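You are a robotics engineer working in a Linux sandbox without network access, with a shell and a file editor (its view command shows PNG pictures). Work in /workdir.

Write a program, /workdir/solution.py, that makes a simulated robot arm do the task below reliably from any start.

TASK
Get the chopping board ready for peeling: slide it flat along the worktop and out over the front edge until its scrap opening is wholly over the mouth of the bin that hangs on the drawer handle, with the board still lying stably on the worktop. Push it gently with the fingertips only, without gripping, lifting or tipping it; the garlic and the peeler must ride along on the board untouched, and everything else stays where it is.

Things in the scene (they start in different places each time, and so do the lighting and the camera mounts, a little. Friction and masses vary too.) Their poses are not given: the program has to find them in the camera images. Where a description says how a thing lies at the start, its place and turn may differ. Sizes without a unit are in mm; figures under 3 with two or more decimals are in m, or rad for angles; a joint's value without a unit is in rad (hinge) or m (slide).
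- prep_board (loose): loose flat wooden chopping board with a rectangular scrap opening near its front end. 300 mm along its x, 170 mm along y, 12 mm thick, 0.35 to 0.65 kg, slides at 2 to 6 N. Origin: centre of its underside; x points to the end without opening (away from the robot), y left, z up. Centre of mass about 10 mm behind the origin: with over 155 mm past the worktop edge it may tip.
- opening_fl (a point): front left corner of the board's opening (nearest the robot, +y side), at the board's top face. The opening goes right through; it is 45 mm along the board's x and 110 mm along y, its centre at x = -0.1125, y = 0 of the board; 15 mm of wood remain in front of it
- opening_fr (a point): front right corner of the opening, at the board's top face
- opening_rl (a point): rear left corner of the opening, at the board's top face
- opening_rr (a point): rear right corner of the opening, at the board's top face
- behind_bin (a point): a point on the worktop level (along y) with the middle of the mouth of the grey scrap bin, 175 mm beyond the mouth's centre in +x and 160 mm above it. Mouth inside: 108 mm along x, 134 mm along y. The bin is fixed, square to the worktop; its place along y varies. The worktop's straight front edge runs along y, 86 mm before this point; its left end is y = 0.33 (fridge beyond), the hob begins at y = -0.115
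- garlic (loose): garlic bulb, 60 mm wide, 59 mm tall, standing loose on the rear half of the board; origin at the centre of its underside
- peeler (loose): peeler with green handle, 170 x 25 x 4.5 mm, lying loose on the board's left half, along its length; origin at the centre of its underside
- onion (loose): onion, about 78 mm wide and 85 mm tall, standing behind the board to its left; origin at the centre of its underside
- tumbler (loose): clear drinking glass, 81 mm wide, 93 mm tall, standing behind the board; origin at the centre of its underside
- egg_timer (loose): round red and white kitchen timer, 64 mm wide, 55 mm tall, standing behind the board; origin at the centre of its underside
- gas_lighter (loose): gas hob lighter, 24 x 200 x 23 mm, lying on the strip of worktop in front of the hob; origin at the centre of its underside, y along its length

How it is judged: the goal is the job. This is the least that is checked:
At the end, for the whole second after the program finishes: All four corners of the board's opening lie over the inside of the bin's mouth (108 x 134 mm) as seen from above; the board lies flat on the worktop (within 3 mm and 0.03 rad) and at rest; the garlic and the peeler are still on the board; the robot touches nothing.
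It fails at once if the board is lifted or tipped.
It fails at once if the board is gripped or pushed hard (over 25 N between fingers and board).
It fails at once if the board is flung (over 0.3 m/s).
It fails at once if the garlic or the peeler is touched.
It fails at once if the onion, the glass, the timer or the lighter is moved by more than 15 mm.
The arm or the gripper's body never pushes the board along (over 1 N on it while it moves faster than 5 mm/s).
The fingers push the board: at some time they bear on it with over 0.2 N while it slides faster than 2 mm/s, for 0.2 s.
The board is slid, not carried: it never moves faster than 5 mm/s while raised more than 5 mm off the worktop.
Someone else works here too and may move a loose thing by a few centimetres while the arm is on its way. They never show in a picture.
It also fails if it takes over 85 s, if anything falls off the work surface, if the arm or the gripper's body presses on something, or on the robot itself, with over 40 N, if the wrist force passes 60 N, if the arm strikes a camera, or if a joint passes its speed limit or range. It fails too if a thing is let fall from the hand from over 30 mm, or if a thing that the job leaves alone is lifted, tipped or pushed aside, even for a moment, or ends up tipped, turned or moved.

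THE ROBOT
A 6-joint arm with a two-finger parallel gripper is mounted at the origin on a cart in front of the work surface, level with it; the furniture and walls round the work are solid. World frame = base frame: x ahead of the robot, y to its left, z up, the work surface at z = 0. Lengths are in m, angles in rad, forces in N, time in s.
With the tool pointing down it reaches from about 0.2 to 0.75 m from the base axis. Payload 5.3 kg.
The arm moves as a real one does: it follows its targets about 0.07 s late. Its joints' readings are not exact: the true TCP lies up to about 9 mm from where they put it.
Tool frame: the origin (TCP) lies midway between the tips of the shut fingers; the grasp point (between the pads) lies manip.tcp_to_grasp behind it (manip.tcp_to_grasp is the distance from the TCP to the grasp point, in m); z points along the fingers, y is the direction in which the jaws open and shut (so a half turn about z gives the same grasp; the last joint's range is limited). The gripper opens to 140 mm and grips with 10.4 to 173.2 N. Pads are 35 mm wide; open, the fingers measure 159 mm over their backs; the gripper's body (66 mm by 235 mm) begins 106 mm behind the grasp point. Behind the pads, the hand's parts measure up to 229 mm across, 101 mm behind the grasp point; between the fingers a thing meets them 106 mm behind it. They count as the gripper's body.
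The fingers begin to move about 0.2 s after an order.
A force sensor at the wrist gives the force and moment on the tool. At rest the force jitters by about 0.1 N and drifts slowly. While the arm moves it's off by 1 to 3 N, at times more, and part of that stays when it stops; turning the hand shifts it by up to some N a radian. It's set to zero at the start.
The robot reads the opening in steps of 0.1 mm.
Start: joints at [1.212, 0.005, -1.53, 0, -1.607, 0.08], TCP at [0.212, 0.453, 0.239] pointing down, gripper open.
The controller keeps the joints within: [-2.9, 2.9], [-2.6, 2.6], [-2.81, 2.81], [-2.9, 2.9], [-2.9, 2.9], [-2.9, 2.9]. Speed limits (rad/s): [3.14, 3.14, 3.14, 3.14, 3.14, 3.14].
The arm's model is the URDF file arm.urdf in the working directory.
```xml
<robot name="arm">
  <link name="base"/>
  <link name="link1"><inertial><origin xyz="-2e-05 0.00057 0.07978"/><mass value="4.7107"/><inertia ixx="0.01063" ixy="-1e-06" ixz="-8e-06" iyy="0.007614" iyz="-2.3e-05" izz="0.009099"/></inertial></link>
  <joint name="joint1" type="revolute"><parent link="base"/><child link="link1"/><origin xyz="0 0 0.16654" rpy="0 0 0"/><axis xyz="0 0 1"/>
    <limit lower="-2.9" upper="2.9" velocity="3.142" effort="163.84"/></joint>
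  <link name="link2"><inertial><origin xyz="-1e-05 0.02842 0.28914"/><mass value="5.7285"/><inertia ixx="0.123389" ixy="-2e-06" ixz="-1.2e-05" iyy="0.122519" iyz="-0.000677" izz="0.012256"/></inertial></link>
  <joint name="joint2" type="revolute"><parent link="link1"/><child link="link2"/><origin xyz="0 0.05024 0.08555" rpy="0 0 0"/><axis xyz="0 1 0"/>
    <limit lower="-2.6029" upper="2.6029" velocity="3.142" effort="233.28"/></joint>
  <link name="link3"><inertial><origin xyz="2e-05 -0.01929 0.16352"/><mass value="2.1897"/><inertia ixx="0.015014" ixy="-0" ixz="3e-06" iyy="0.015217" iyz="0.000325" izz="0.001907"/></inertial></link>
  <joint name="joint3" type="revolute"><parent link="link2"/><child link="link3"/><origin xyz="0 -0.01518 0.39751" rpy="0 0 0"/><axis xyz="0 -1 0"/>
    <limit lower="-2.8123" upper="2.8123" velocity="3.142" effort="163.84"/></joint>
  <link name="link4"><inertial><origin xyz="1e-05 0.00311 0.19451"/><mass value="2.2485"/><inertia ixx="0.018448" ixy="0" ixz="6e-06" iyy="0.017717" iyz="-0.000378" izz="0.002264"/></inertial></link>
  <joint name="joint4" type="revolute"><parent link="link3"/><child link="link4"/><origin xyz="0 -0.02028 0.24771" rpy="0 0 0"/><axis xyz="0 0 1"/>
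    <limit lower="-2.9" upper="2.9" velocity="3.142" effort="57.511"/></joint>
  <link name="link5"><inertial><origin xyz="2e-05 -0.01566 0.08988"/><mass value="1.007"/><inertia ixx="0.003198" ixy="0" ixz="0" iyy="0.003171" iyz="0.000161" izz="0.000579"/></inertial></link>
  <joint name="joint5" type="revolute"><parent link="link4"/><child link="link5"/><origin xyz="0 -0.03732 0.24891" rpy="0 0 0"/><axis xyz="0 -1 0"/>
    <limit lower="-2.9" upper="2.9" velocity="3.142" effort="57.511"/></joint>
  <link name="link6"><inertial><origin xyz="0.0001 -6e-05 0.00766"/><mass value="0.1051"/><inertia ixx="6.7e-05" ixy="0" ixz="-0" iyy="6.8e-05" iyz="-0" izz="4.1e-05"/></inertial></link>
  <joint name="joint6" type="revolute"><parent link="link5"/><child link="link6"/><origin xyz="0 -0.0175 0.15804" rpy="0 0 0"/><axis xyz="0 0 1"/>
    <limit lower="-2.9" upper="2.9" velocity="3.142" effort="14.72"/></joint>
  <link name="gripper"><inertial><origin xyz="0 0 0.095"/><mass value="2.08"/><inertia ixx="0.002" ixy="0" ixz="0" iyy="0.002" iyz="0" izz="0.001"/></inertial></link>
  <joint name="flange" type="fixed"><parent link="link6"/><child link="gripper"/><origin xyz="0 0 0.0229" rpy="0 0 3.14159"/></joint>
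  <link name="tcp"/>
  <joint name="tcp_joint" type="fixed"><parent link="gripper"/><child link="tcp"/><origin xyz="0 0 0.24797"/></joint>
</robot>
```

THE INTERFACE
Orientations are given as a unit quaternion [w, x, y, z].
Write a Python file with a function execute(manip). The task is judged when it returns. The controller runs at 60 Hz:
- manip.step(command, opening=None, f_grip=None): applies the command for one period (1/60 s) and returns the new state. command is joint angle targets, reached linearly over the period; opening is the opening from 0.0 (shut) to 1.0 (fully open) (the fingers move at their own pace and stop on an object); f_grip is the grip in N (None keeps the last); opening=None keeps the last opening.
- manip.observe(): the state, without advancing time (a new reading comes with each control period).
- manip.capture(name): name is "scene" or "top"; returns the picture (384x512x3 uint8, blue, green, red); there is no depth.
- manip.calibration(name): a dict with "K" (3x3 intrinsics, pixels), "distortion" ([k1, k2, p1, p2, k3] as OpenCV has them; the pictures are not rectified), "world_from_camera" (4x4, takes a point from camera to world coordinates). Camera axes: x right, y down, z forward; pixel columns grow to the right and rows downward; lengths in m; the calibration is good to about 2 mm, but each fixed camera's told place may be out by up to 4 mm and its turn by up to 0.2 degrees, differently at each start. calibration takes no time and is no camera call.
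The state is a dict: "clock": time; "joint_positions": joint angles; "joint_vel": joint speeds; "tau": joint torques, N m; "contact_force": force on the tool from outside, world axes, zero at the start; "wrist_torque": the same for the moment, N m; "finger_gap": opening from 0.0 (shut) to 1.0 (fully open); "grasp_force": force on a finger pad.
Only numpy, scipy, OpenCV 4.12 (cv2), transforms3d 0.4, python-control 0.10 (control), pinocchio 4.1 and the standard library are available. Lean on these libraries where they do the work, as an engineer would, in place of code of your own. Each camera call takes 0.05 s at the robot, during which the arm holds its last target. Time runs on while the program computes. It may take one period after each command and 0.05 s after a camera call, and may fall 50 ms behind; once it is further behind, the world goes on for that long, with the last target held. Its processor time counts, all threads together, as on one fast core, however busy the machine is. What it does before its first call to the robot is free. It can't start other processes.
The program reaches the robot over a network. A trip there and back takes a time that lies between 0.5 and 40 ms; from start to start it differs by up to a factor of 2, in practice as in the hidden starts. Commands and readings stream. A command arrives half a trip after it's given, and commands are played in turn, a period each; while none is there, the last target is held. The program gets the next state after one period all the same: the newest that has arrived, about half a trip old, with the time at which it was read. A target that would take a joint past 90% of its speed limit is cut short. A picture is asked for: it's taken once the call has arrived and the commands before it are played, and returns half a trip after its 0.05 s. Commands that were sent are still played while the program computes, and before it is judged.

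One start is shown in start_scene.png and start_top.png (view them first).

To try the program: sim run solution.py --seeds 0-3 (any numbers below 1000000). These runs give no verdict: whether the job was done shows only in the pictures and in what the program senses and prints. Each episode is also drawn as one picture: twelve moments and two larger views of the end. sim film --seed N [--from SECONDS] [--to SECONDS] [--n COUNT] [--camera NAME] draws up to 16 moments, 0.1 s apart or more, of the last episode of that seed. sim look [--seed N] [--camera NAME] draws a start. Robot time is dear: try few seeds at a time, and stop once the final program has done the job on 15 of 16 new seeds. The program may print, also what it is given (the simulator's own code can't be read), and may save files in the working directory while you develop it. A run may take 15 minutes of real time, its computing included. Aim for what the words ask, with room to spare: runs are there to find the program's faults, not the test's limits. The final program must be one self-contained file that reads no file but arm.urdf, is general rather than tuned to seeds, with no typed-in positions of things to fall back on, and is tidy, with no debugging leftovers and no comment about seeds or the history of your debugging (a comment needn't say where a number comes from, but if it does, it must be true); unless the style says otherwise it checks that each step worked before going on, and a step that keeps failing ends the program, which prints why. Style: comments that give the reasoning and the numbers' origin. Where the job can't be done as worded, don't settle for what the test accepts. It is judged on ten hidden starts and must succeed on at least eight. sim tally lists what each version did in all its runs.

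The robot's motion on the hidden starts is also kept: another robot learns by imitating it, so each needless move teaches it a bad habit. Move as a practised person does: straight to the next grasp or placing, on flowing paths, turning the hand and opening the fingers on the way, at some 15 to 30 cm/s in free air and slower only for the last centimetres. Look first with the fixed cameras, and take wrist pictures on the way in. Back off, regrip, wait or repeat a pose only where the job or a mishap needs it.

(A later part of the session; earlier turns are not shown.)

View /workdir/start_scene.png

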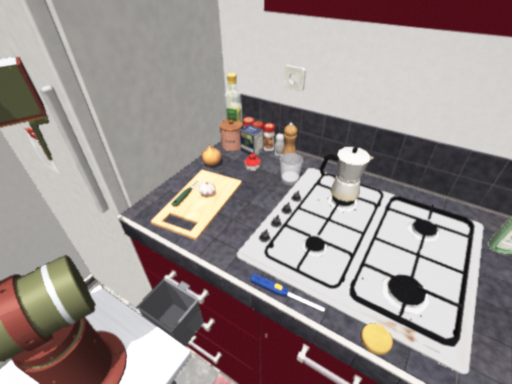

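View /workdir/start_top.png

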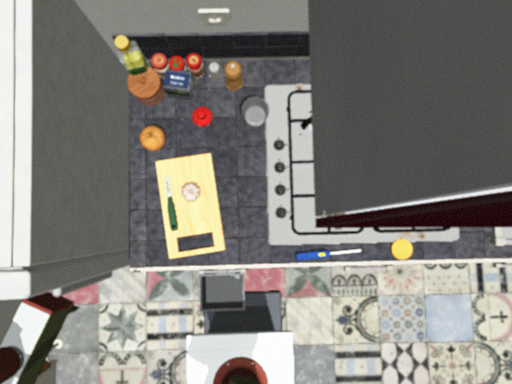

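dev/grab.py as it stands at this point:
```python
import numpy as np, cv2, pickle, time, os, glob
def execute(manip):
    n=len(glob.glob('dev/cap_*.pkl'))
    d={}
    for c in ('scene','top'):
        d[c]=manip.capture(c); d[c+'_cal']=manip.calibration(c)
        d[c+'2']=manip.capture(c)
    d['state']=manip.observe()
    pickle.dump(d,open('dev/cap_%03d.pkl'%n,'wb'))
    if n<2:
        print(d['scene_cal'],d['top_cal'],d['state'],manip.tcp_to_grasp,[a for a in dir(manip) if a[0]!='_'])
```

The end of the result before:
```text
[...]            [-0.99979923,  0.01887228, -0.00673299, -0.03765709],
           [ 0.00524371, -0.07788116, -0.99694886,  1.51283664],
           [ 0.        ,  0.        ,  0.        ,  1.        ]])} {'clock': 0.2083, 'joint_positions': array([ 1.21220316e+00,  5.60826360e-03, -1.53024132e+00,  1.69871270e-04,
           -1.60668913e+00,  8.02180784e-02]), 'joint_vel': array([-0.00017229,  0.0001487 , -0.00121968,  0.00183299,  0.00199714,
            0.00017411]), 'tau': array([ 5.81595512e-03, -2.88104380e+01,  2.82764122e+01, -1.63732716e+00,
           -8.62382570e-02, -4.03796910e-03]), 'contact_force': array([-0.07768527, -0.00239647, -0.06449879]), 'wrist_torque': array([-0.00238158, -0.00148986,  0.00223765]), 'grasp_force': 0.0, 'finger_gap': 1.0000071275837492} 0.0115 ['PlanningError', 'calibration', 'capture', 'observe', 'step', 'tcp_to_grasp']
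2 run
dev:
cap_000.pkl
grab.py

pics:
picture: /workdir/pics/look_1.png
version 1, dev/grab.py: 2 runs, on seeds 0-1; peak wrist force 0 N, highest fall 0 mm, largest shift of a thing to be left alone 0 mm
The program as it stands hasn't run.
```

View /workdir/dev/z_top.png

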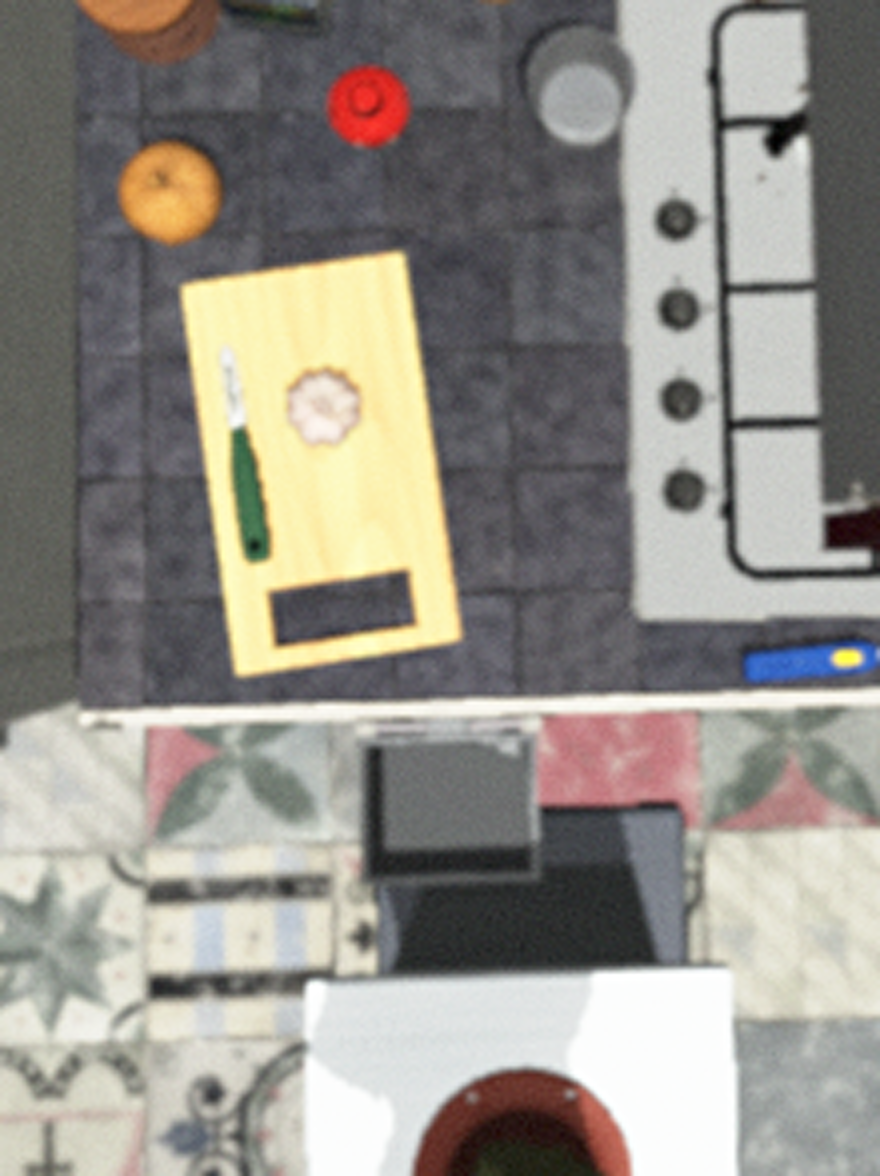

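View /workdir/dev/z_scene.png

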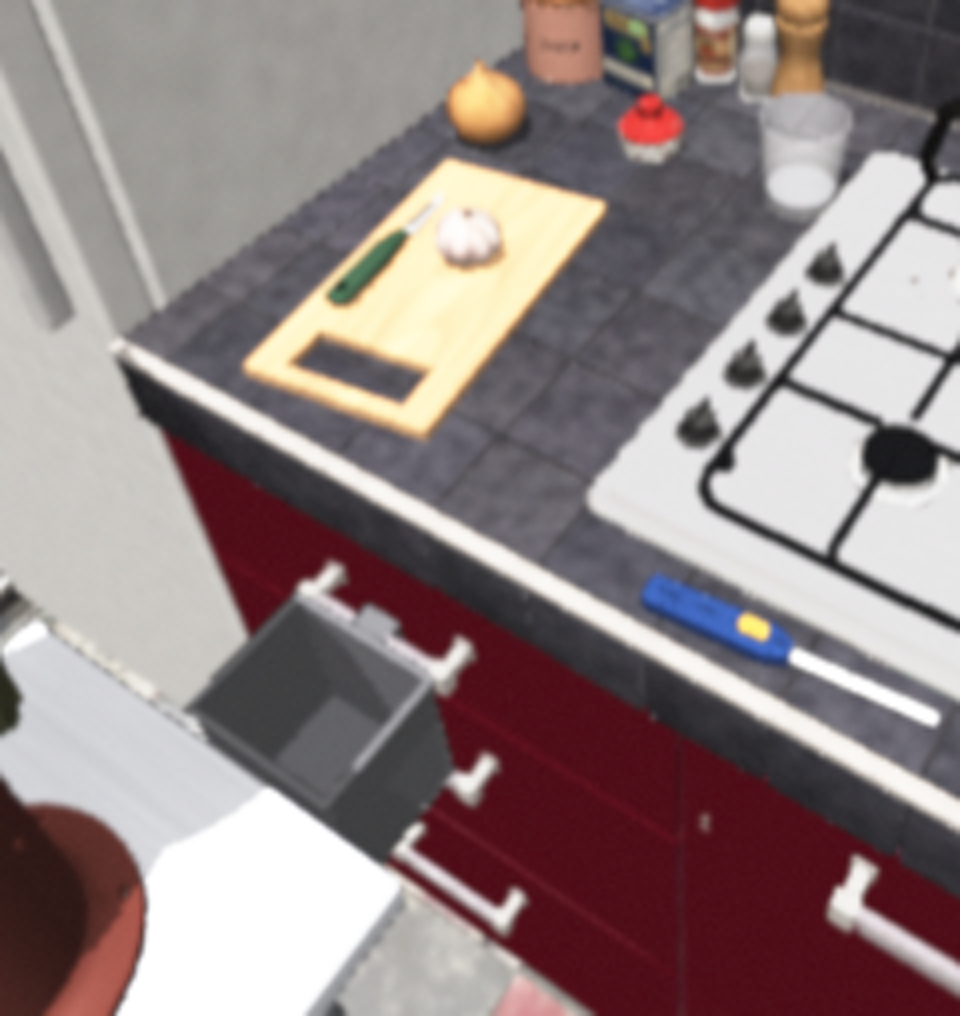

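```bash
cd /workdir; rm dev/cap_*; cat > dev/grab.py <<'E'
import numpy as np, cv2, pickle
def execute(manip):
    d={}
    for c in ('scene','top'):
        d[c]=manip.capture(c); d[c+'_cal']=manip.calibration(c)
        d[c+'2']=manip.capture(c)
    n='%05d'%int(abs(d['top_cal']['world_from_camera'][0,3])*1e7%1e5)
    pickle.dump(d,open('dev/cap_%s.pkl'%n,'wb')); print(n)
E
sim run dev/grab.py --seeds 0-15 | grep -E "seed|^    " | paste - - | tee dev/map.txt
cat > dev/common.py <<'E'
import numpy as np, cv2, pickle
def load():
    out={}
    for l in open('/workdir/dev/map.txt'):
        w=l.split()
        if w[0]=='seed': out[int(w[1][:-1])]=pickle.load(open('/workdir/dev/cap_%s.pkl'%w[-1],'rb'))
    return out
def proj(cal,P):
    T=np.linalg.inv(cal['world_from_camera'])
    return cv2.projectPoints(np.asarray(P,float).reshape(-1,3),cv2.Rodrigues(T[:3,:3])[0],T[:3,3],cal['K'],cal['distortion'])[0].reshape(-1,2)
def ortho(img,cal,z,x0,x1,y0,y1,res):
    xs=np.arange(x1,x0,-res); ys=np.arange(y1,y0,-res)
    X,Y=np.meshgrid(xs,ys,indexing='ij')
    uv=proj(cal,np.c_[X.ravel(),Y.ravel(),np.full(X.size,z)]).reshape(*X.shape,2).astype(np.float32)
    return cv2.remap(img,uv[...,0],uv[...,1],cv2.INTER_CUBIC)
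def grid(L,n):
    while len(L)%n: L.append(L[0]*0)
    return np.vstack([np.hstack(L[i:i+n]) for i in range(0,len(L),n)])
E
cd dev; python -c "
from common import *
D=load()
cv2.imwrite('m.png',grid([ortho(d['top'],d['top_cal'],0.012,0.1,0.9,-0.2,0.4,0.002) for d in D.values()],6))
cv2.imwrite('m2.png',grid([d['scene'][100:,:340] for d in D.values()],4))
"
```

View /workdir/dev/m.png

View /workdir/dev/m2.png

```text
seed 0: ran (1.51 s)	    23790
seed 1: ran (1.51 s)	    46288
seed 2: ran (1.51 s)	    91474
seed 3: ran (1.51 s)	    46304
seed 4: ran (1.52 s)	    64087
seed 5: ran (1.51 s)	    01995
seed 6: ran (1.52 s)	    88639
seed 7: ran (1.51 s)	    64516
seed 8: ran (1.52 s)	    91154
seed 9: ran (1.52 s)	    65347
seed 10: ran (1.52 s)	    26597
seed 11: ran (1.52 s)	    22082
seed 12: ran (1.52 s)	    58431
seed 13: ran (1.52 s)	    39873
seed 14: ran (1.52 s)	    02389
seed 15: ran (1.51 s)	    26104
```

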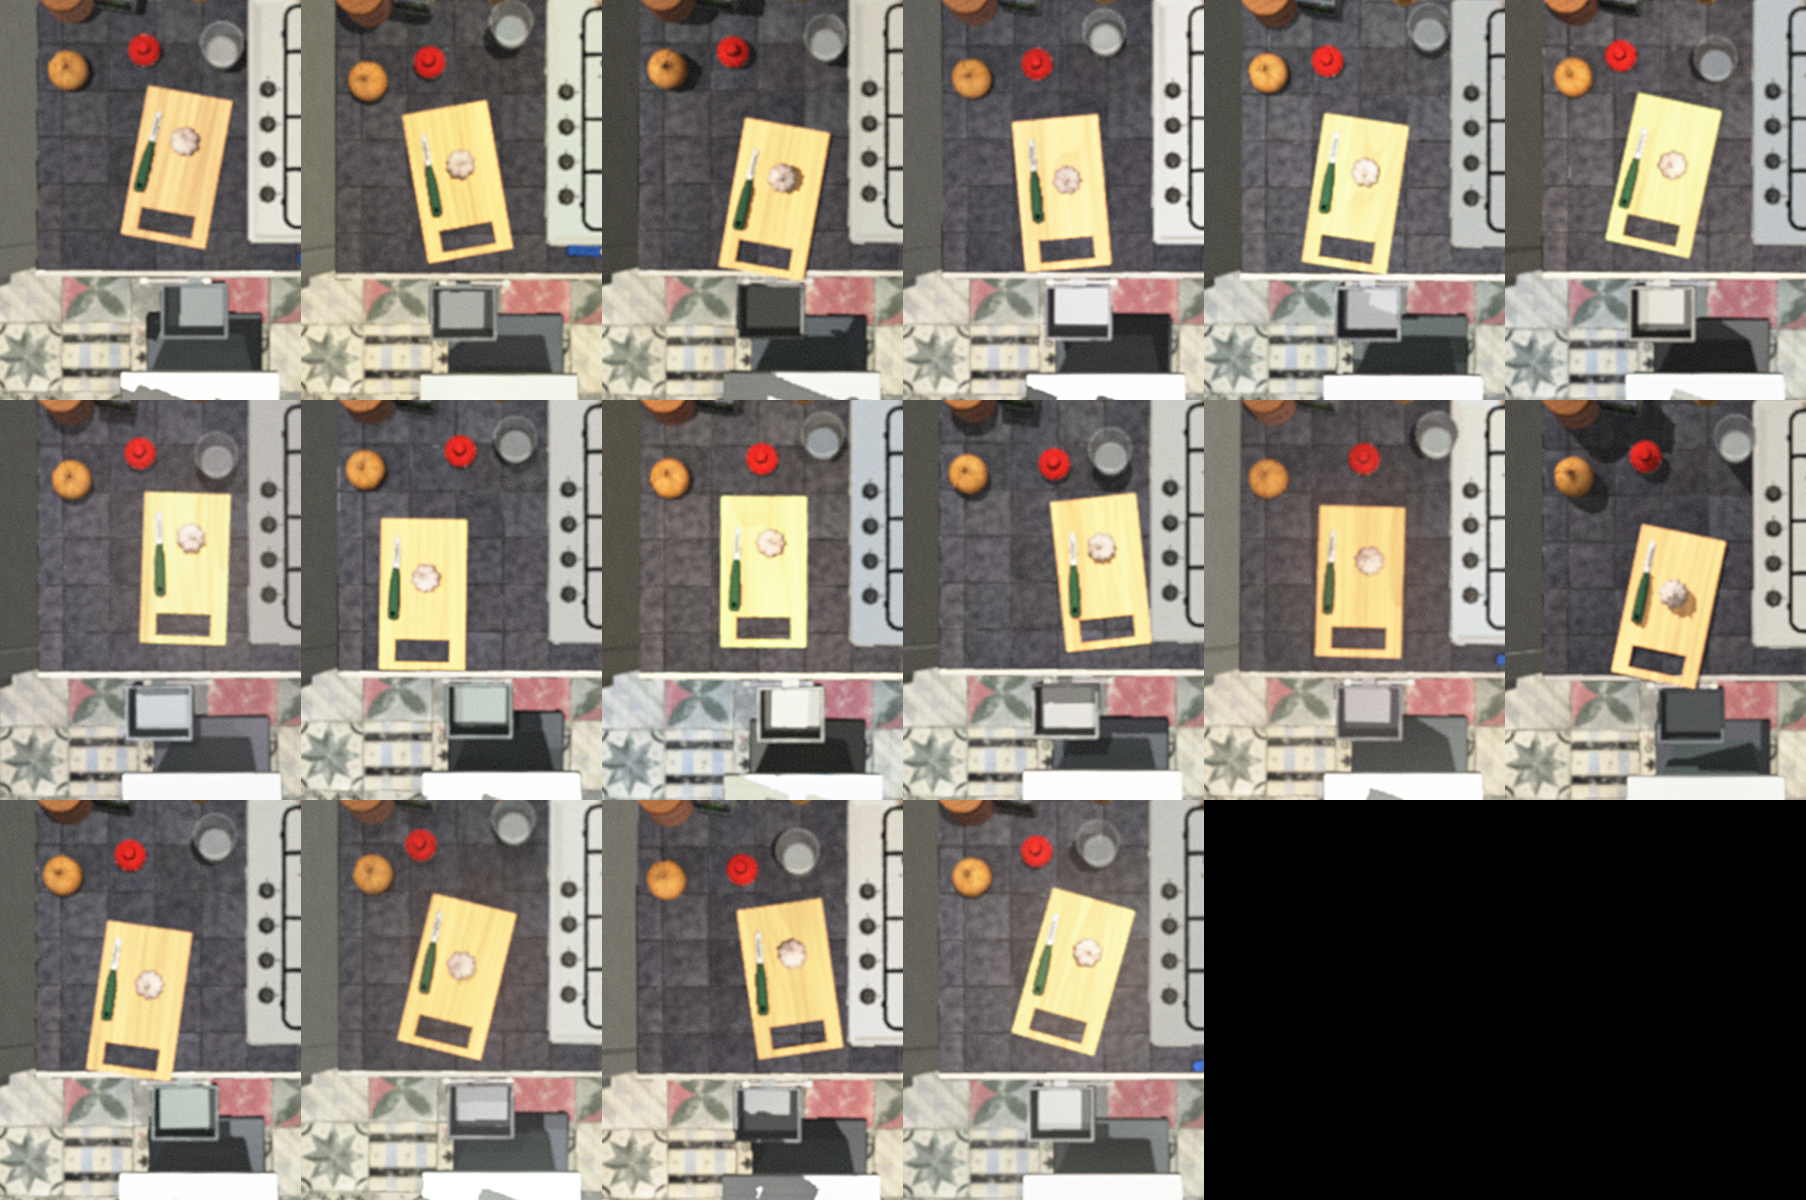

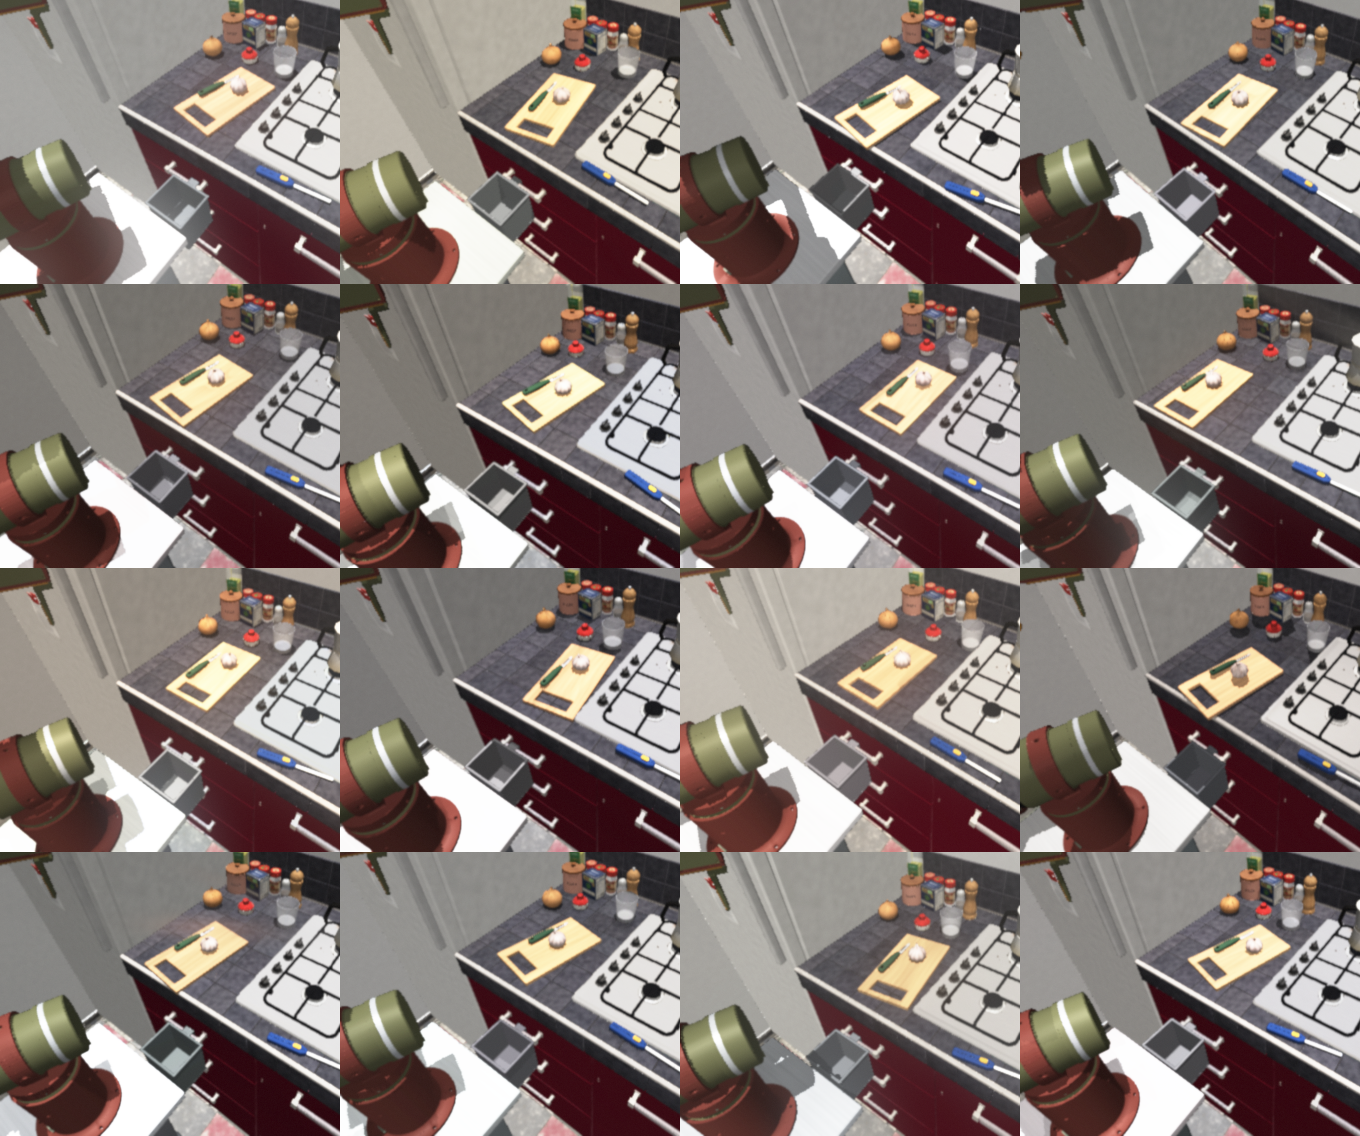

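```bash
cd /workdir/dev; python -c "
from common import *
import pinocchio as pin
m=pin.buildModelFromUrdf('../arm.urdf'); dd=m.createData()
q=np.array([1.212, 0.005, -1.53, 0, -1.607, 0.08]); pin.framesForwardKinematics(m,dd,q); print(dd.oMf[m.getFrameId('tcp')]); print([np.round(x.translation,3) for x in dd.oMi])
D=load()
for d in D.values(): print(d['top_cal']['world_from_camera'][:3,3].round(3), d['scene_cal']['world_from_camera'][:3,3].round(3), np.std(d['top'].astype(float)-d['top2'])/1.41)
L=[]
for k in (0,2,3,5,8,11,14,4):
  d=D[k]
  for c in ('top','scene'): L.append(ortho(d[c],d[c+'_cal'],-0.16,0.15,0.38,-0.09,0.19,0.0007))
cv2.imwrite('m.png',grid(L,4))
"; cd ..; sim look --seed 7 --camera foo
```

View /workdir/dev/m.png

View /workdir/pics/look_1.png

```text
  R =
    0.424848     0.905265 -0.000143039
    0.905265    -0.424848 -0.000381407
-0.000406044  3.25519e-05           -1
  p = 0.212402 0.452335 0.238458

[array([0., 0., 0.]), array([0.   , 0.   , 0.167]), array([-0.047,  0.018,  0.252]), array([-0.032,  0.014,  0.65 ]), array([0.074, 0.239, 0.658]), array([0.196, 0.459, 0.667]), array([0.212, 0.452, 0.509])]
[ 0.462 -0.026  1.516] [-0.008 -0.468  0.684] 2.7034538569861293
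[ 0.465 -0.038  1.513] [ 0.008 -0.45   0.689] 2.7362836610396286
[ 0.449 -0.044  1.539] [-0.012 -0.47   0.695] 2.81513728158825
[ 0.465 -0.045  1.535] [-0.003 -0.458  0.699] 2.7139847280520413
[ 0.466 -0.039  1.51 ] [ 0.004 -0.447  0.709] 2.80542313603467
[ 0.44  -0.039  1.54 ] [-0.002 -0.441  0.686] 2.863301766183577
[ 0.449 -0.058  1.539] [ 0.01  -0.441  0.71 ] 2.799182550201935
[ 0.466 -0.028  1.509] [-0.021 -0.463  0.682] 2.8068324134795843
[ 0.439 -0.031  1.53 ] [-0.024 -0.449  0.706] 2.805790639499078
[ 0.437 -0.045  1.536] [-0.01  -0.437  0.686] 2.8113508940056344
[ 0.453 -0.041  1.543] [-0.021 -0.448  0.684] 2.697770192179972
[ 0.442 -0.04   1.51 ] [-0.02  -0.444  0.707] 2.7851657712423656
[ 0.446 -0.047  1.542] [ 0.009 -0.454  0.702] 2.80346755981995
[ 0.464 -0.053  1.518] [-0.002 -0.451  0.687] 2.6872502002212006
[ 0.44  -0.045  1.51 ] [-0.001 -0.454  0.684] 2.7631465129258177
[ 0.443 -0.054  1.509] [-0.025 -0.455  0.683] 2.792691254386455
refused: cameras: scene, top
```

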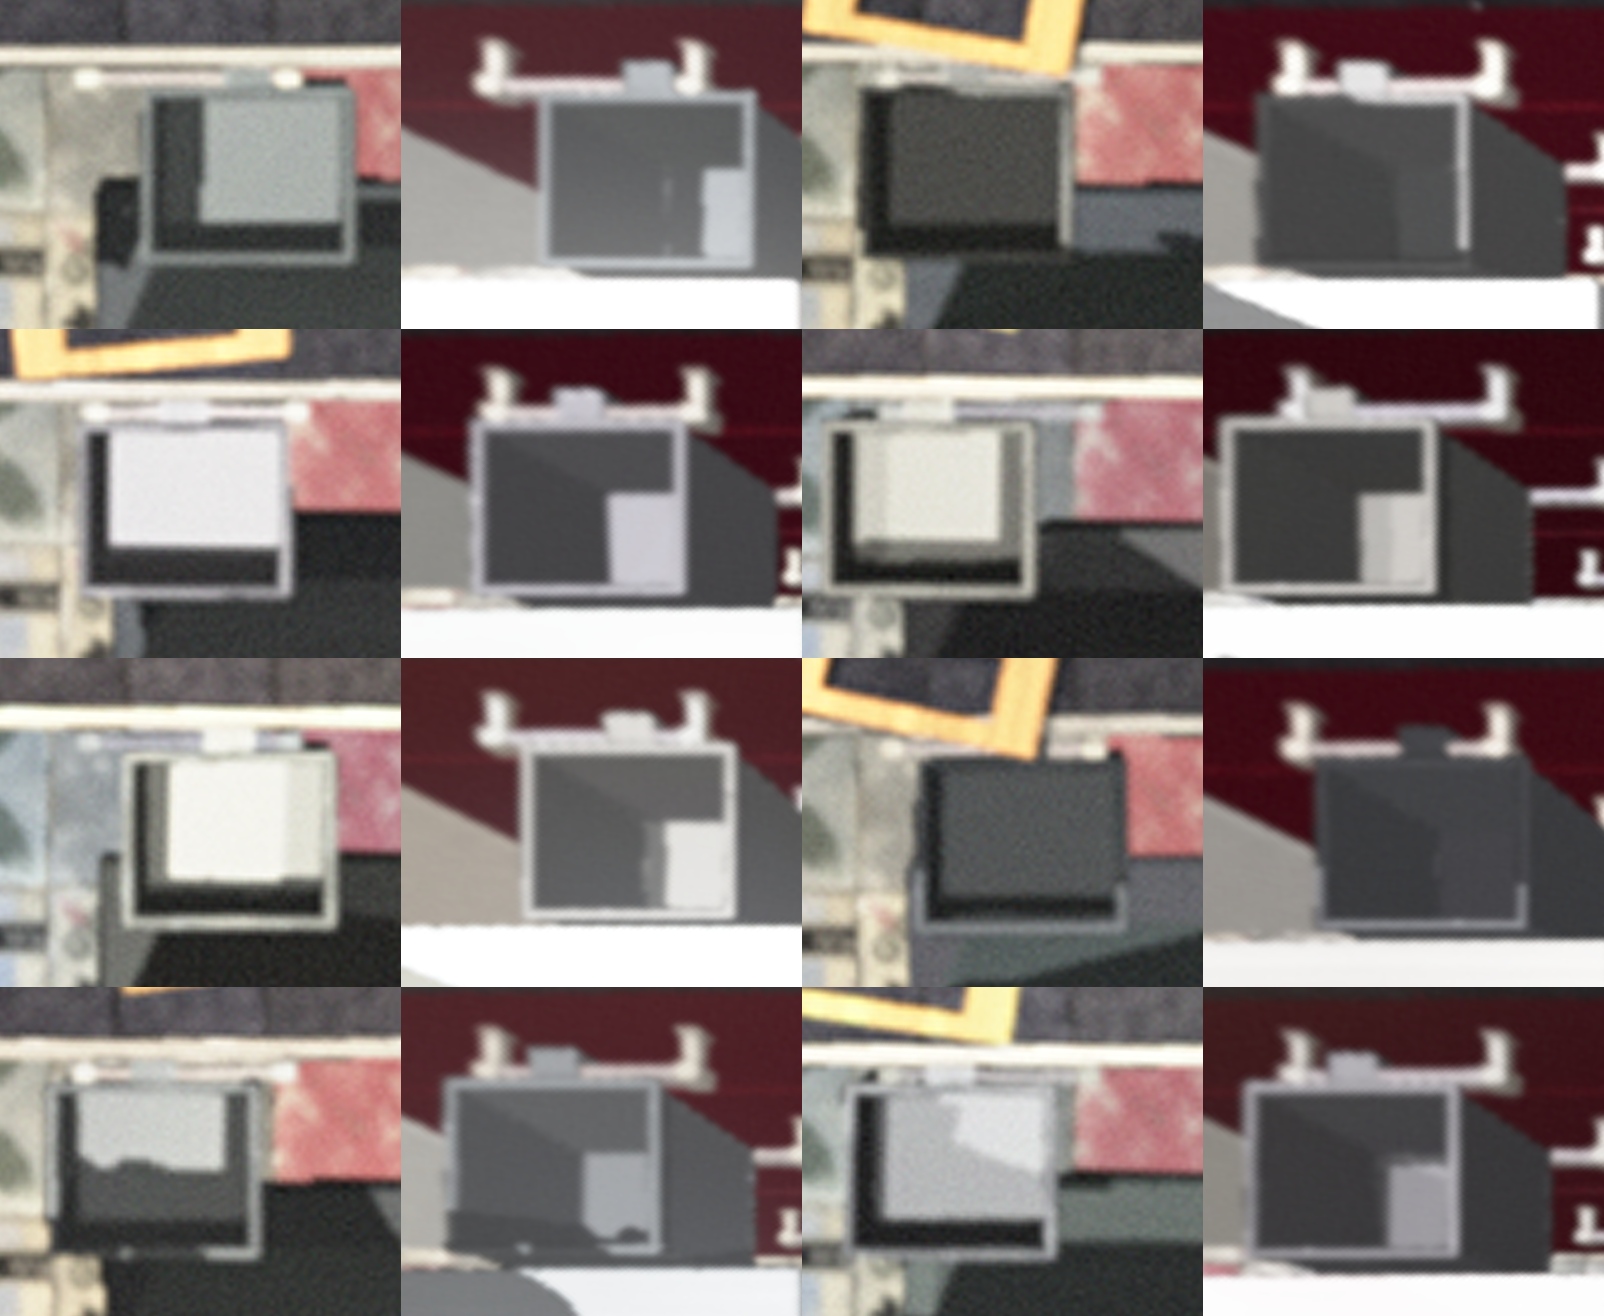

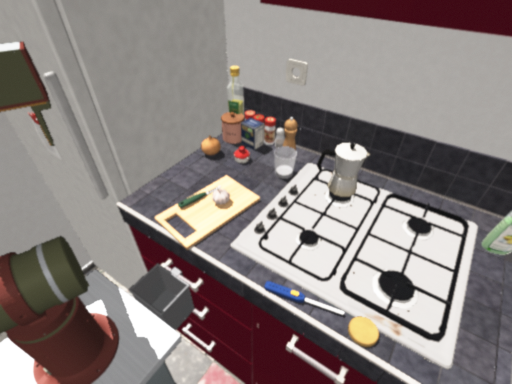

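```bash
cd /workdir/dev; python -c "
from common import *
D=load(); L=[]
for k in (1,3):
 d=D[k]
 for c in ('top','scene'):
  xs=np.arange(0.1,0.6,0.001); zs=np.arange(0.8,-0.2,-0.001); X,Z=np.meshgrid(xs,zs)
  uv=proj(d[c+'_cal'],np.c_[X.ravel(),np.full(X.size,0.335),Z.ravel()]).reshape(*X.shape,2).astype(np.float32)
  im=cv2.remap(d[c],uv[...,0],uv[...,1],cv2.INTER_CUBIC)
  for x in range(0,500,100): im[::6,x]=(0,0,255); cv2.putText(im,'%.1f'%(.1+x/1000),(x,20),0,.5,(0,0,255))
  im[800,::6]=(0,0,255)
  L.append(im)
cv2.imwrite('m.png',grid(L,4))
cv2.imwrite('m2.png',np.hstack([cv2.resize(D[1]['top'][184:,:180],None,fx=4.5,fy=4.5,interpolation=cv2.INTER_CUBIC),cv2.resize(D[1]['scene'][30:230,:180],None,fx=4.5,fy=4.5,interpolation=cv2.INTER_CUBIC)]))
"
```

View /workdir/dev/m.png

View /workdir/dev/m2.png

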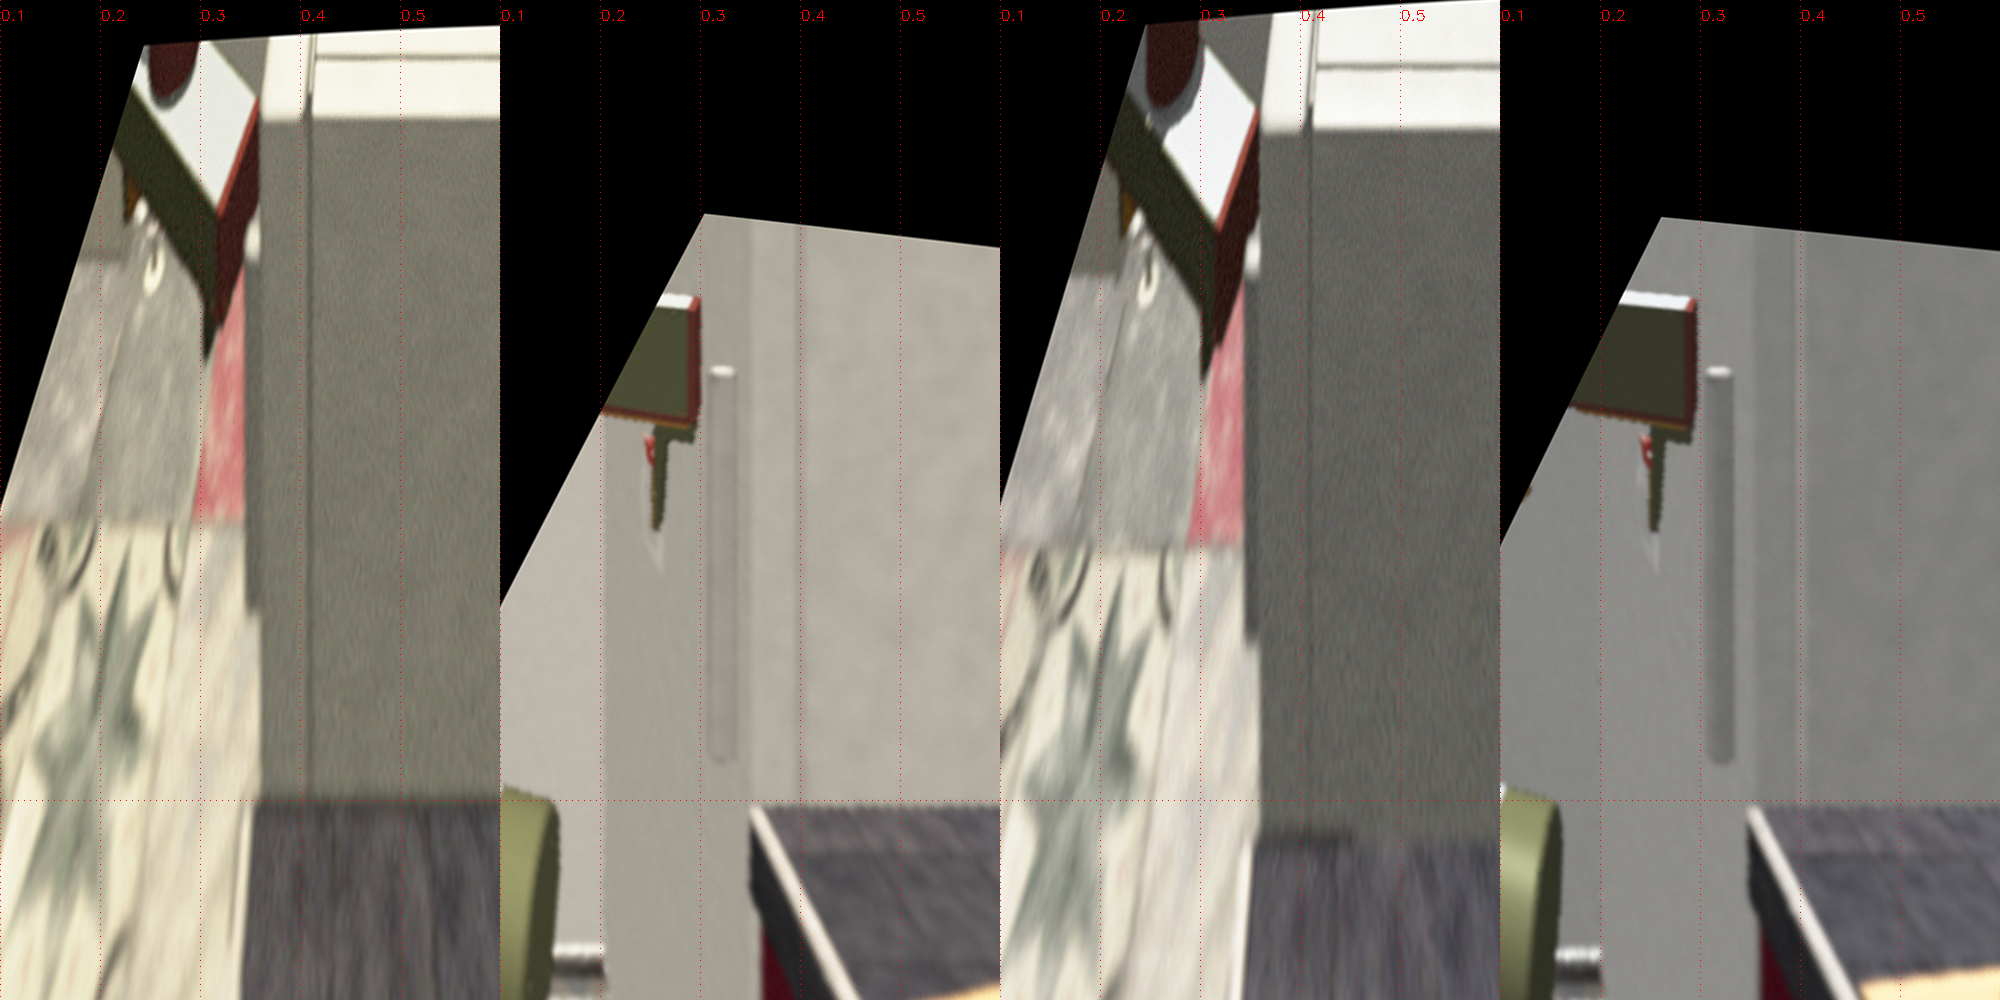

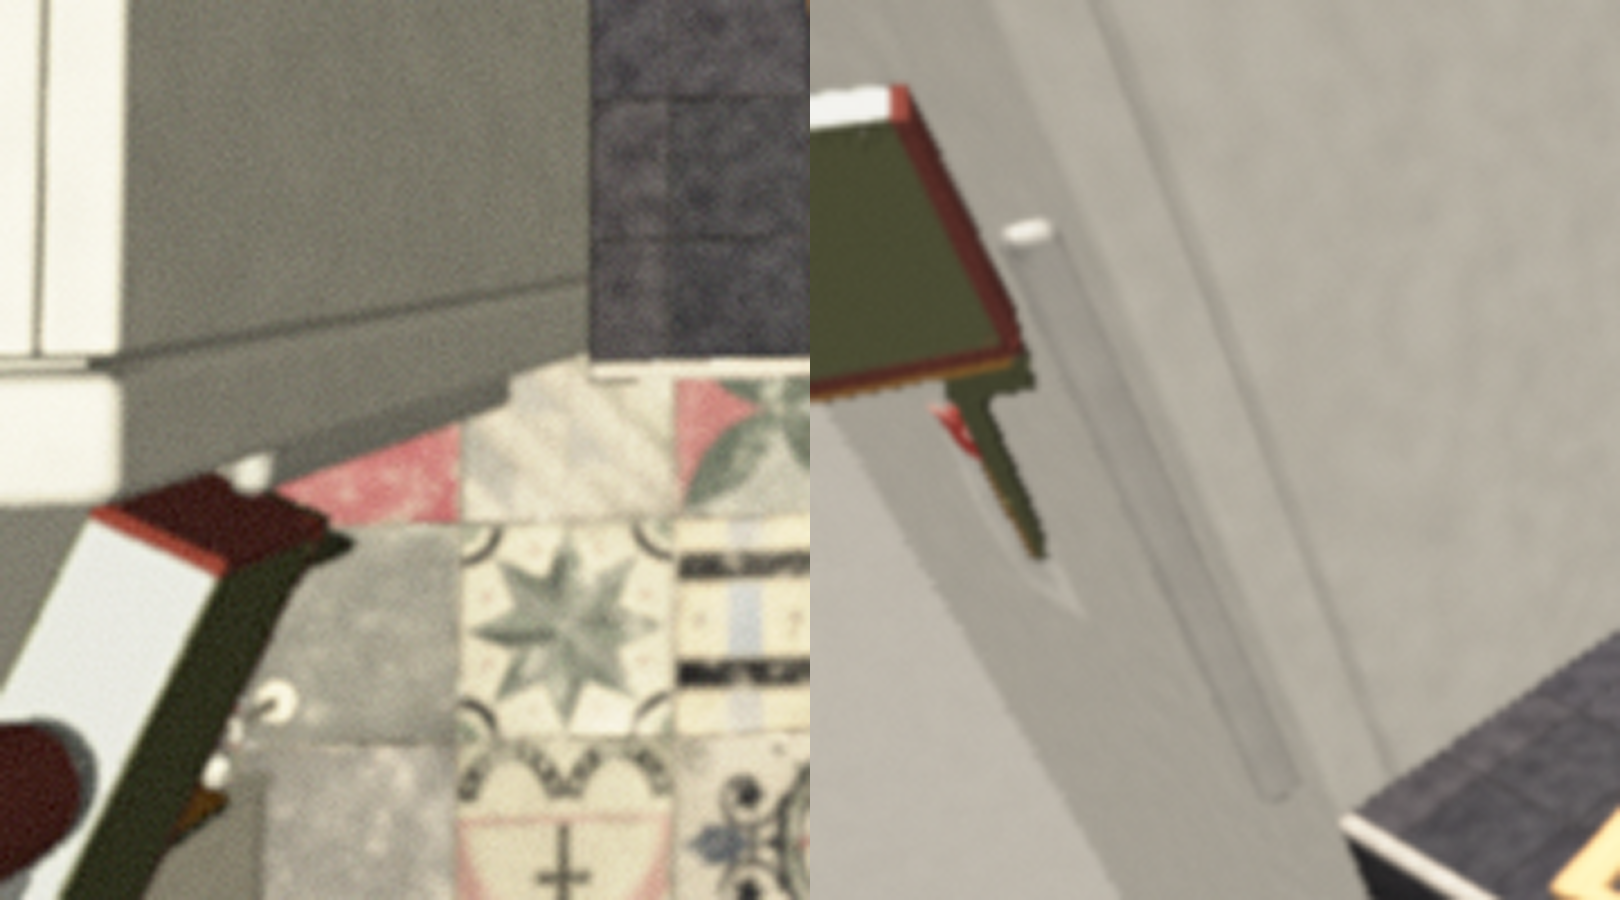

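```bash
cd /workdir/dev; cat > vis.py <<'E'
import numpy as np, cv2
from scipy.optimize import least_squares
BOARD_HALF=np.array([0.150,0.085]); BOARD_T=0.012
HOLE_C=np.array([-0.1125,0.0]); HOLE_HALF=np.array([0.0225,0.055])
MOUTH_HALF=np.array([0.054,0.067]); MOUTH_Z=-0.16
def rot(a):
    return np.array([[np.cos(a),-np.sin(a)],[np.sin(a),np.cos(a)]])
def lift(xy,z):
    return np.concatenate([xy,np.broadcast_to(np.asarray(z,float),xy.shape[:-1])[...,None]],-1)
class Camera:
    def __init__(s,cal):
        T=np.array(cal['world_from_camera']); s.R=T[:3,:3].copy(); s.p=T[:3,3].copy(); s.K=np.array(cal['K']); s.d=np.array(cal['distortion'])
    def project(s,P):
        c=(P-s.p)@s.R; n=c[...,:2]/c[...,2:]
        r2=(n*n).sum(-1,keepdims=True)
        return n*(1+r2*(s.d[0]+r2*(s.d[1]+r2*s.d[4])))*s.K[[0,1],[0,1]]+s.K[:2,2]
    def sample(s,img,P):
        uv=s.project(P).astype(np.float32)
        return cv2.remap(img,uv,None,cv2.INTER_LINEAR,borderMode=cv2.BORDER_REPLICATE)
    def plan(s,img,xs,ys,z):
        return s.sample(img,lift(np.stack(np.meshgrid(xs,ys,indexing='ij'),-1),z))
def outline(c,half,step,trim):
    P=[];N=[]
    for ax in (0,1):
        h=half[1-ax]-trim; t=np.linspace(-h,h,max(int(2*h/step)+1,2))
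        for sg in (-1,1):
            p=np.zeros((len(t),2)); p[:,ax]=sg*half[ax]; p[:,1-ax]=t
            n=np.zeros_like(p); n[:,ax]=sg
            P.append(p+c);N.append(n)
    return np.vstack(P),np.vstack(N)
_a=outline(0,BOARD_HALF,0.006,0.008); _b=outline(HOLE_C,HOLE_HALF,0.006,0.008)
EP=np.vstack([_a[0],_b[0]]); EN=np.vstack([_a[1],-_b[1]])
def woodness(img):
    f=img.astype(np.float32)
    return np.minimum(f[...,2],1.25*f[...,1])-f[...,0]
def coarse_board(cam,img):
    res=0.004; xs=np.arange(0.15,0.85,res); ys=np.arange(-0.16,0.36,res)
    w=np.clip((cam.plan(woodness(img),xs,ys,BOARD_T)-20)/25,0,1)
    g=np.arange(-44,45)*res; gy=np.arange(-36,37)*res; G=np.stack(np.meshgrid(g,gy,indexing='ij'),-1)
    w=cv2.copyMakeBorder(w,0,0,10,10,cv2.BORDER_CONSTANT)
    best=(-9,)
    for a in np.arange(-0.6,0.61,0.06):
        L=G@rot(a)
        ins=(abs(L)<BOARD_HALF).all(-1)&~(abs(L-HOLE_C)<HOLE_HALF).all(-1)
        t=np.where(ins,1,np.where((abs(L)<BOARD_HALF+0.015).all(-1),-1,0)).astype(np.float32)
        _,v,_,(j,i)=cv2.minMaxLoc(cv2.matchTemplate(w,t,cv2.TM_CCORR))
        v/=ins.sum()
        if v>best[0]: best=(v,np.array([xs[i]-g[0],ys[0]+(j-10)*res-gy[0],a]))
    return best
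def fit_board(cam,img,pose,spans=(0.016,0.009,0.007)):
    w=woodness(img); pose=pose.copy()
    for span in spans:
        R=rot(pose[2]); P=EP@R.T+pose[:2]; N=EN@R.T
        z=np.where(((cam.p[:2]-P)*N).sum(1)>0,0.0,BOARD_T)
        t=np.linspace(-span,span,33)
        prof=cam.sample(w,lift(P[:,None]+t[:,None]*N[:,None],z[:,None]))
        k=int(round(0.003/(t[1]-t[0])))
        drop=prof[:,:-2*k]-prof[:,2*k:]
        i=drop.argmax(1); top=drop.max(1)
        wt=np.clip(drop-0.6*top[:,None],0,None)
        off=(wt*t[k:-k]).sum(1)/(wt.sum(1)+1e-6)
        ok=(top>15)&(i>0)&(i<drop.shape[1]-1)&(prof[np.arange(len(i)),np.minimum(i+3*k,32)]<35)
        r=P-pose[:2]
        A=np.c_[N,r[:,0]*N[:,1]-r[:,1]*N[:,0],np.ones(len(N))][ok]; b=off[ok]
        ww=np.ones(len(b))
        for _ in range(6):
            x=np.linalg.lstsq(A*ww[:,None],b*ww,rcond=None)[0]
            e=A@x-b; ww=1/np.sqrt(1+(e/0.001)**2)
        pose+=x[:3]
    return pose,(abs(e)<0.002).sum()/len(EP),np.median(abs(e)),x[3]
E
cat > t1.py <<'E'
from common import *
from vis import *
import time
cv2.setNumThreads(1)
np.set_printoptions(precision=4,suppress=True,linewidth=200)
for k,d in load().items():
    ct,cs=Camera(d['top_cal']),Camera(d['scene_cal'])
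    t=time.time(); v,p=coarse_board(ct,d['top']); t1=time.time()
    v2,p2=coarse_board(cs,d['scene'])
    t2=time.time();a=fit_board(ct,d['top'],p);t3=time.time(); b=fit_board(cs,d['scene'],p2); a2=fit_board(ct,d['top2'],p)
    print(k,'%.2f %.2f'%(v,v2),a[0],np.array(a[1:]),(b[0]-a[0])*1e3,np.array(b[1:]),(a2[0]-a[0])*1e3,'%.3f %.3f'%(t1-t,t3-t2))
E
python t1.py
```

```text
0 0.85 0.73 [ 0.5661  0.0479 -0.1833] [0.9947 0.0002 0.002 ] [ 0.1985  3.1156 -4.0688] [0.8895 0.0003 0.0014] [-0.0053  0.0077  0.0108] 0.033 0.015
1 0.85 0.73 [0.5374 0.088  0.1753] [0.9632 0.0002 0.0022] [ 6.6245 -2.6137  2.6723] [0.8789 0.0003 0.0017] [ 0.0086 -0.0118  0.0374] 0.017 0.004
2 0.84 0.64 [ 0.5019  0.0567 -0.1803] [0.9158 0.0002 0.0022] [-3.7661  4.7942  2.3952] [0.9211 0.0003 0.0016] [ 0.0005 -0.0118 -0.1776] 0.017 0.003
3 0.83 0.69 [0.5142 0.0836 0.0901] [0.7737 0.0003 0.0026] [2.4366 6.3792 2.4406] [0.9789 0.0003 0.0013] [0.0362 0.0202 0.129 ] 0.018 0.003
4 0.83 0.73 [ 0.5134  0.0984 -0.1524] [0.9947 0.0001 0.0021] [3.054  3.5916 6.8387] [0.9684 0.0004 0.0006] [ 0.0225  0.0032 -0.2082] 0.017 0.003
5 0.85 0.63 [ 0.5503  0.0839 -0.2195] [0.9947 0.0001 0.0022] [4.5931 3.9269 3.8127] [0.8947 0.0004 0.0012] [-0.0051  0.0183  0.1022] 0.017 0.003
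6 0.84 0.74 [ 0.5637  0.0307 -0.0345] [0.9368 0.0002 0.0023] [4.3745 6.6734 3.6095] [0.9579 0.0003 0.0015] [0.0167 0.0004 0.2857] 0.017 0.003
7 0.86 0.72 [ 0.5122  0.1571 -0.0147] [0.9737 0.0002 0.0023] [-1.2145  2.4497 -5.7397] [0.9579 0.0004 0.0008] [0.0075 0.0175 0.2364] 0.017 0.003
8 0.87 0.59 [ 0.5574  0.0776 -0.0036] [0.8263 0.0002 0.0025] [7.0418 4.438  3.7085] [0.8842 0.0003 0.0019] [-0.005  -0.0031  0.1895] 0.017 0.003
9 0.84 0.73 [0.5556 0.0048 0.1066] [0.9158 0.0002 0.0024] [-2.2727  5.164   3.0868] [0.8789 0.0004 0.0014] [ 0.0009 -0.0066  0.0219] 0.017 0.003
10 0.86 0.72 [ 0.5371  0.0887 -0.0296] [1.     0.0002 0.0018] [5.0494 4.4489 3.0801] [0.8263 0.0003 0.0014] [-0.0114  0.0193 -0.1414] 0.018 0.003
11 0.83 0.75 [ 0.4881  0.0741 -0.208 ] [0.9789 0.0002 0.0021] [ 3.153   2.9515 -1.8007] [0.9211 0.0003 0.0006] [-0.0058 -0.0291 -0.373 ] 0.018 0.003
12 0.84 0.75 [ 0.4989  0.1228 -0.1442] [0.9632 0.0002 0.0019] [ 0.834  -1.9952  3.1541] [0.9474 0.0004 0.0001] [-0.0123  0.0189 -0.0165] 0.017 0.003
13 0.83 0.73 [ 0.5471  0.0894 -0.2412] [0.9842 0.0002 0.0022] [-0.7523  3.9834  0.4844] [0.9158 0.0003 0.001 ] [-0.0217 -0.0366  0.0809] 0.017 0.003
14 0.84 0.73 [0.5432 0.0253 0.1456] [0.9684 0.0003 0.0021] [4.1562 2.2894 0.197 ] [0.8895 0.0003 0.001 ] [-0.0378  0.0032 -0.1669] 0.020 0.003
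15 0.83 0.73 [ 0.5574  0.0603 -0.2786] [0.9421 0.0002 0.0023] [  4.5883  -3.6825 -19.1586] [0.6421 0.0004 0.0011] [ 0.0111 -0.0271 -0.084 ] 0.019 0.005
```

```bash
cd /workdir/dev; cat > mot.py <<'E'
import pinocchio as pin
DT=1/60
def down(yaw):
    c,s=np.cos(yaw),np.sin(yaw)
    return np.array([[-c,s,0],[-s,-c,0],[0,0,-1.0]])
class Arm:
    def __init__(s,manip):
        s.manip=manip; s.m=pin.buildModelFromUrdf('arm.urdf'); s.d=s.m.createData(); s.f=s.m.getFrameId('tcp')
        s.state=manip.observe(); s.q=np.array(s.state['joint_positions']); s.pose=s.fk(s.q); s.log=[]
    def fk(s,q):
        pin.framesForwardKinematics(s.m,s.d,q); M=s.d.oMf[s.f]
        return np.r_[M.translation,np.arctan2(-M.rotation[1,0],-M.rotation[0,0])]
    def ik(s,pose):
        q=s.q.copy(); R=down(pose[3])
        for _ in range(20):
            J=pin.computeFrameJacobian(s.m,s.d,q,s.f,pin.LOCAL_WORLD_ALIGNED); pin.framesForwardKinematics(s.m,s.d,q); M=s.d.oMf[s.f]
            e=np.r_[pose[:3]-M.translation,pin.log3(R@M.rotation.T)]
            if abs(e).max()<1e-6: break
            q+=np.linalg.solve(J,e)
        return q
    def step(s,pose,op=None):
        s.q=s.ik(pose); s.pose=np.array(pose); s.state=s.manip.step(s.q,opening=op)
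        s.log.append(np.r_[s.state['clock'],pose,s.fk(np.array(s.state['joint_positions'])),s.state['contact_force'],s.state['wrist_torque'],s.state['finger_gap']])
    def bez(s,pts,T,op=None):
        pts=np.array([s.pose]+list(pts))
        for u in np.arange(1,int(T/DT)+1)/int(T/DT):
            u=u**3*(10-15*u+6*u*u); p=pts
            while len(p)>1: p=p[:-1]*(1-u)+p[1:]*u
            s.step(p[0],op)
    def hold(s,T):
        for _ in range(int(T/DT)): s.step(s.pose)
E
python - <<'E'
import numpy as np
def down(yaw):
    c,s=np.cos(yaw),np.sin(yaw)
    return np.array([[-c,s,0],[-s,-c,0],[0,0,-1.0]])
print(np.linalg.det(down(0)))
E
sed -i 's/return np.array(\[\[-c,s,0\],\[-s,-c,0\],\[0,0,-1.0\]\])/return np.array([[c,s,0],[s,-c,0],[0,0,-1.0]])/; s/np.arctan2(-M.rotation\[1,0\],-M.rotation\[0,0\])/np.arctan2(M.rotation[1,0],M.rotation[0,0])/' mot.py
cat > ex1.py <<'E'
import pickle
def execute(manip):
    arm=Arm(manip); D={}
    def snap(n):
        D[n]=dict(scene=manip.capture('scene'),top=manip.capture('top'),pose=arm.fk(np.array(manip.observe()['joint_positions'])),cmd=arm.pose,state=manip.observe())
    for c in ('scene','top'): D[c+'_cal']=manip.calibration(c)
    snap('start'); ct=Camera(D['top_cal'])
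    b=fit_board(ct,D['start']['top'],coarse_board(ct,D['start']['top'])[1])[0]
    h=b[:2]+rot(b[2])@HOLE_C; print(arm.pose,b)
    s=arm.pose
    arm.bez([[s[0]-0.02,0.3,0.22,0.3],[0.25,h[1],0.2,b[2]],[*h,0.17,b[2]],[*h,0.04,b[2]]],2.8,op=0.08/0.14)
    arm.hold(0.3); snap('hover')
    b=fit_board(Camera(D['scene_cal']),D['hover']['scene'],coarse_board(Camera(D['scene_cal']),D['hover']['scene'])[1])[0]; print(b)
    h=b[:2]+rot(b[2])@HOLE_C
    arm.bez([[*h,0.026,b[2]]],0.7); arm.hold(0.3); snap('low')
    f0=np.mean([l[9:12] for l in arm.log[-8:]],0)
    while arm.pose[2]>-0.012:
        arm.step(arm.pose-[0,0,0.008*DT,0])
        if arm.state['contact_force'][2]-f0[2]>3: break
    arm.hold(0.3); snap('touch'); print('touch',arm.pose,arm.state['contact_force']-f0)
    arm.bez([arm.pose+[0,0,0.03,0]],0.7); arm.hold(0.2); snap('up')
    D['log']=np.array(arm.log)
    n='%05d'%int(abs(D['top_cal']['world_from_camera'][0,3])*1e7%1e5)
    pickle.dump(D,open('dev/ex_%s.pkl'%n,'wb'))
E
cat vis.py mot.py ex1.py > run1.py; cd ..; sim run dev/run1.py --seeds 0-1; ls pics
```

```text
-1.0
seed 0: ran (9.84 s)
  peaks (forces smoothed over 0.04 s; joint_speed as a share of its limit): {'wrist_N': 17.54, 'joint_speed': 0.39}
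  printed:
    [0.21225758 0.4524277  0.23803582 1.13202194] [ 0.56607007  0.04790716 -0.18322856]
    [ 0.56547611  0.04990572 -0.17628077]
    touch [ 0.45471955  0.06963475  0.00426667 -0.17628077] [-2.26059724 -0.21865424  7.98014579]
seed 1: ran (9.89 s)
  peaks (forces smoothed over 0.04 s; joint_speed as a share of its limit): {'wrist_N': 19.25, 'joint_speed': 0.38}
  printed:
    [0.2122554  0.45242395 0.23802487 1.13200512] [0.53742118 0.08797619 0.17518365]
    [0.54086901 0.08293317 0.17590237]
    touch [0.43010499 0.06324604 0.00386667 0.17590237] [-1.90996912 -0.56454272  8.82858617]
seed 0 drawn, picture: /workdir/pics/film_20_0.png
seed 1 drawn, picture: /workdir/pics/film_20_1.png
2 run
film_20_0.png
film_20_1.png
look_1.png
```

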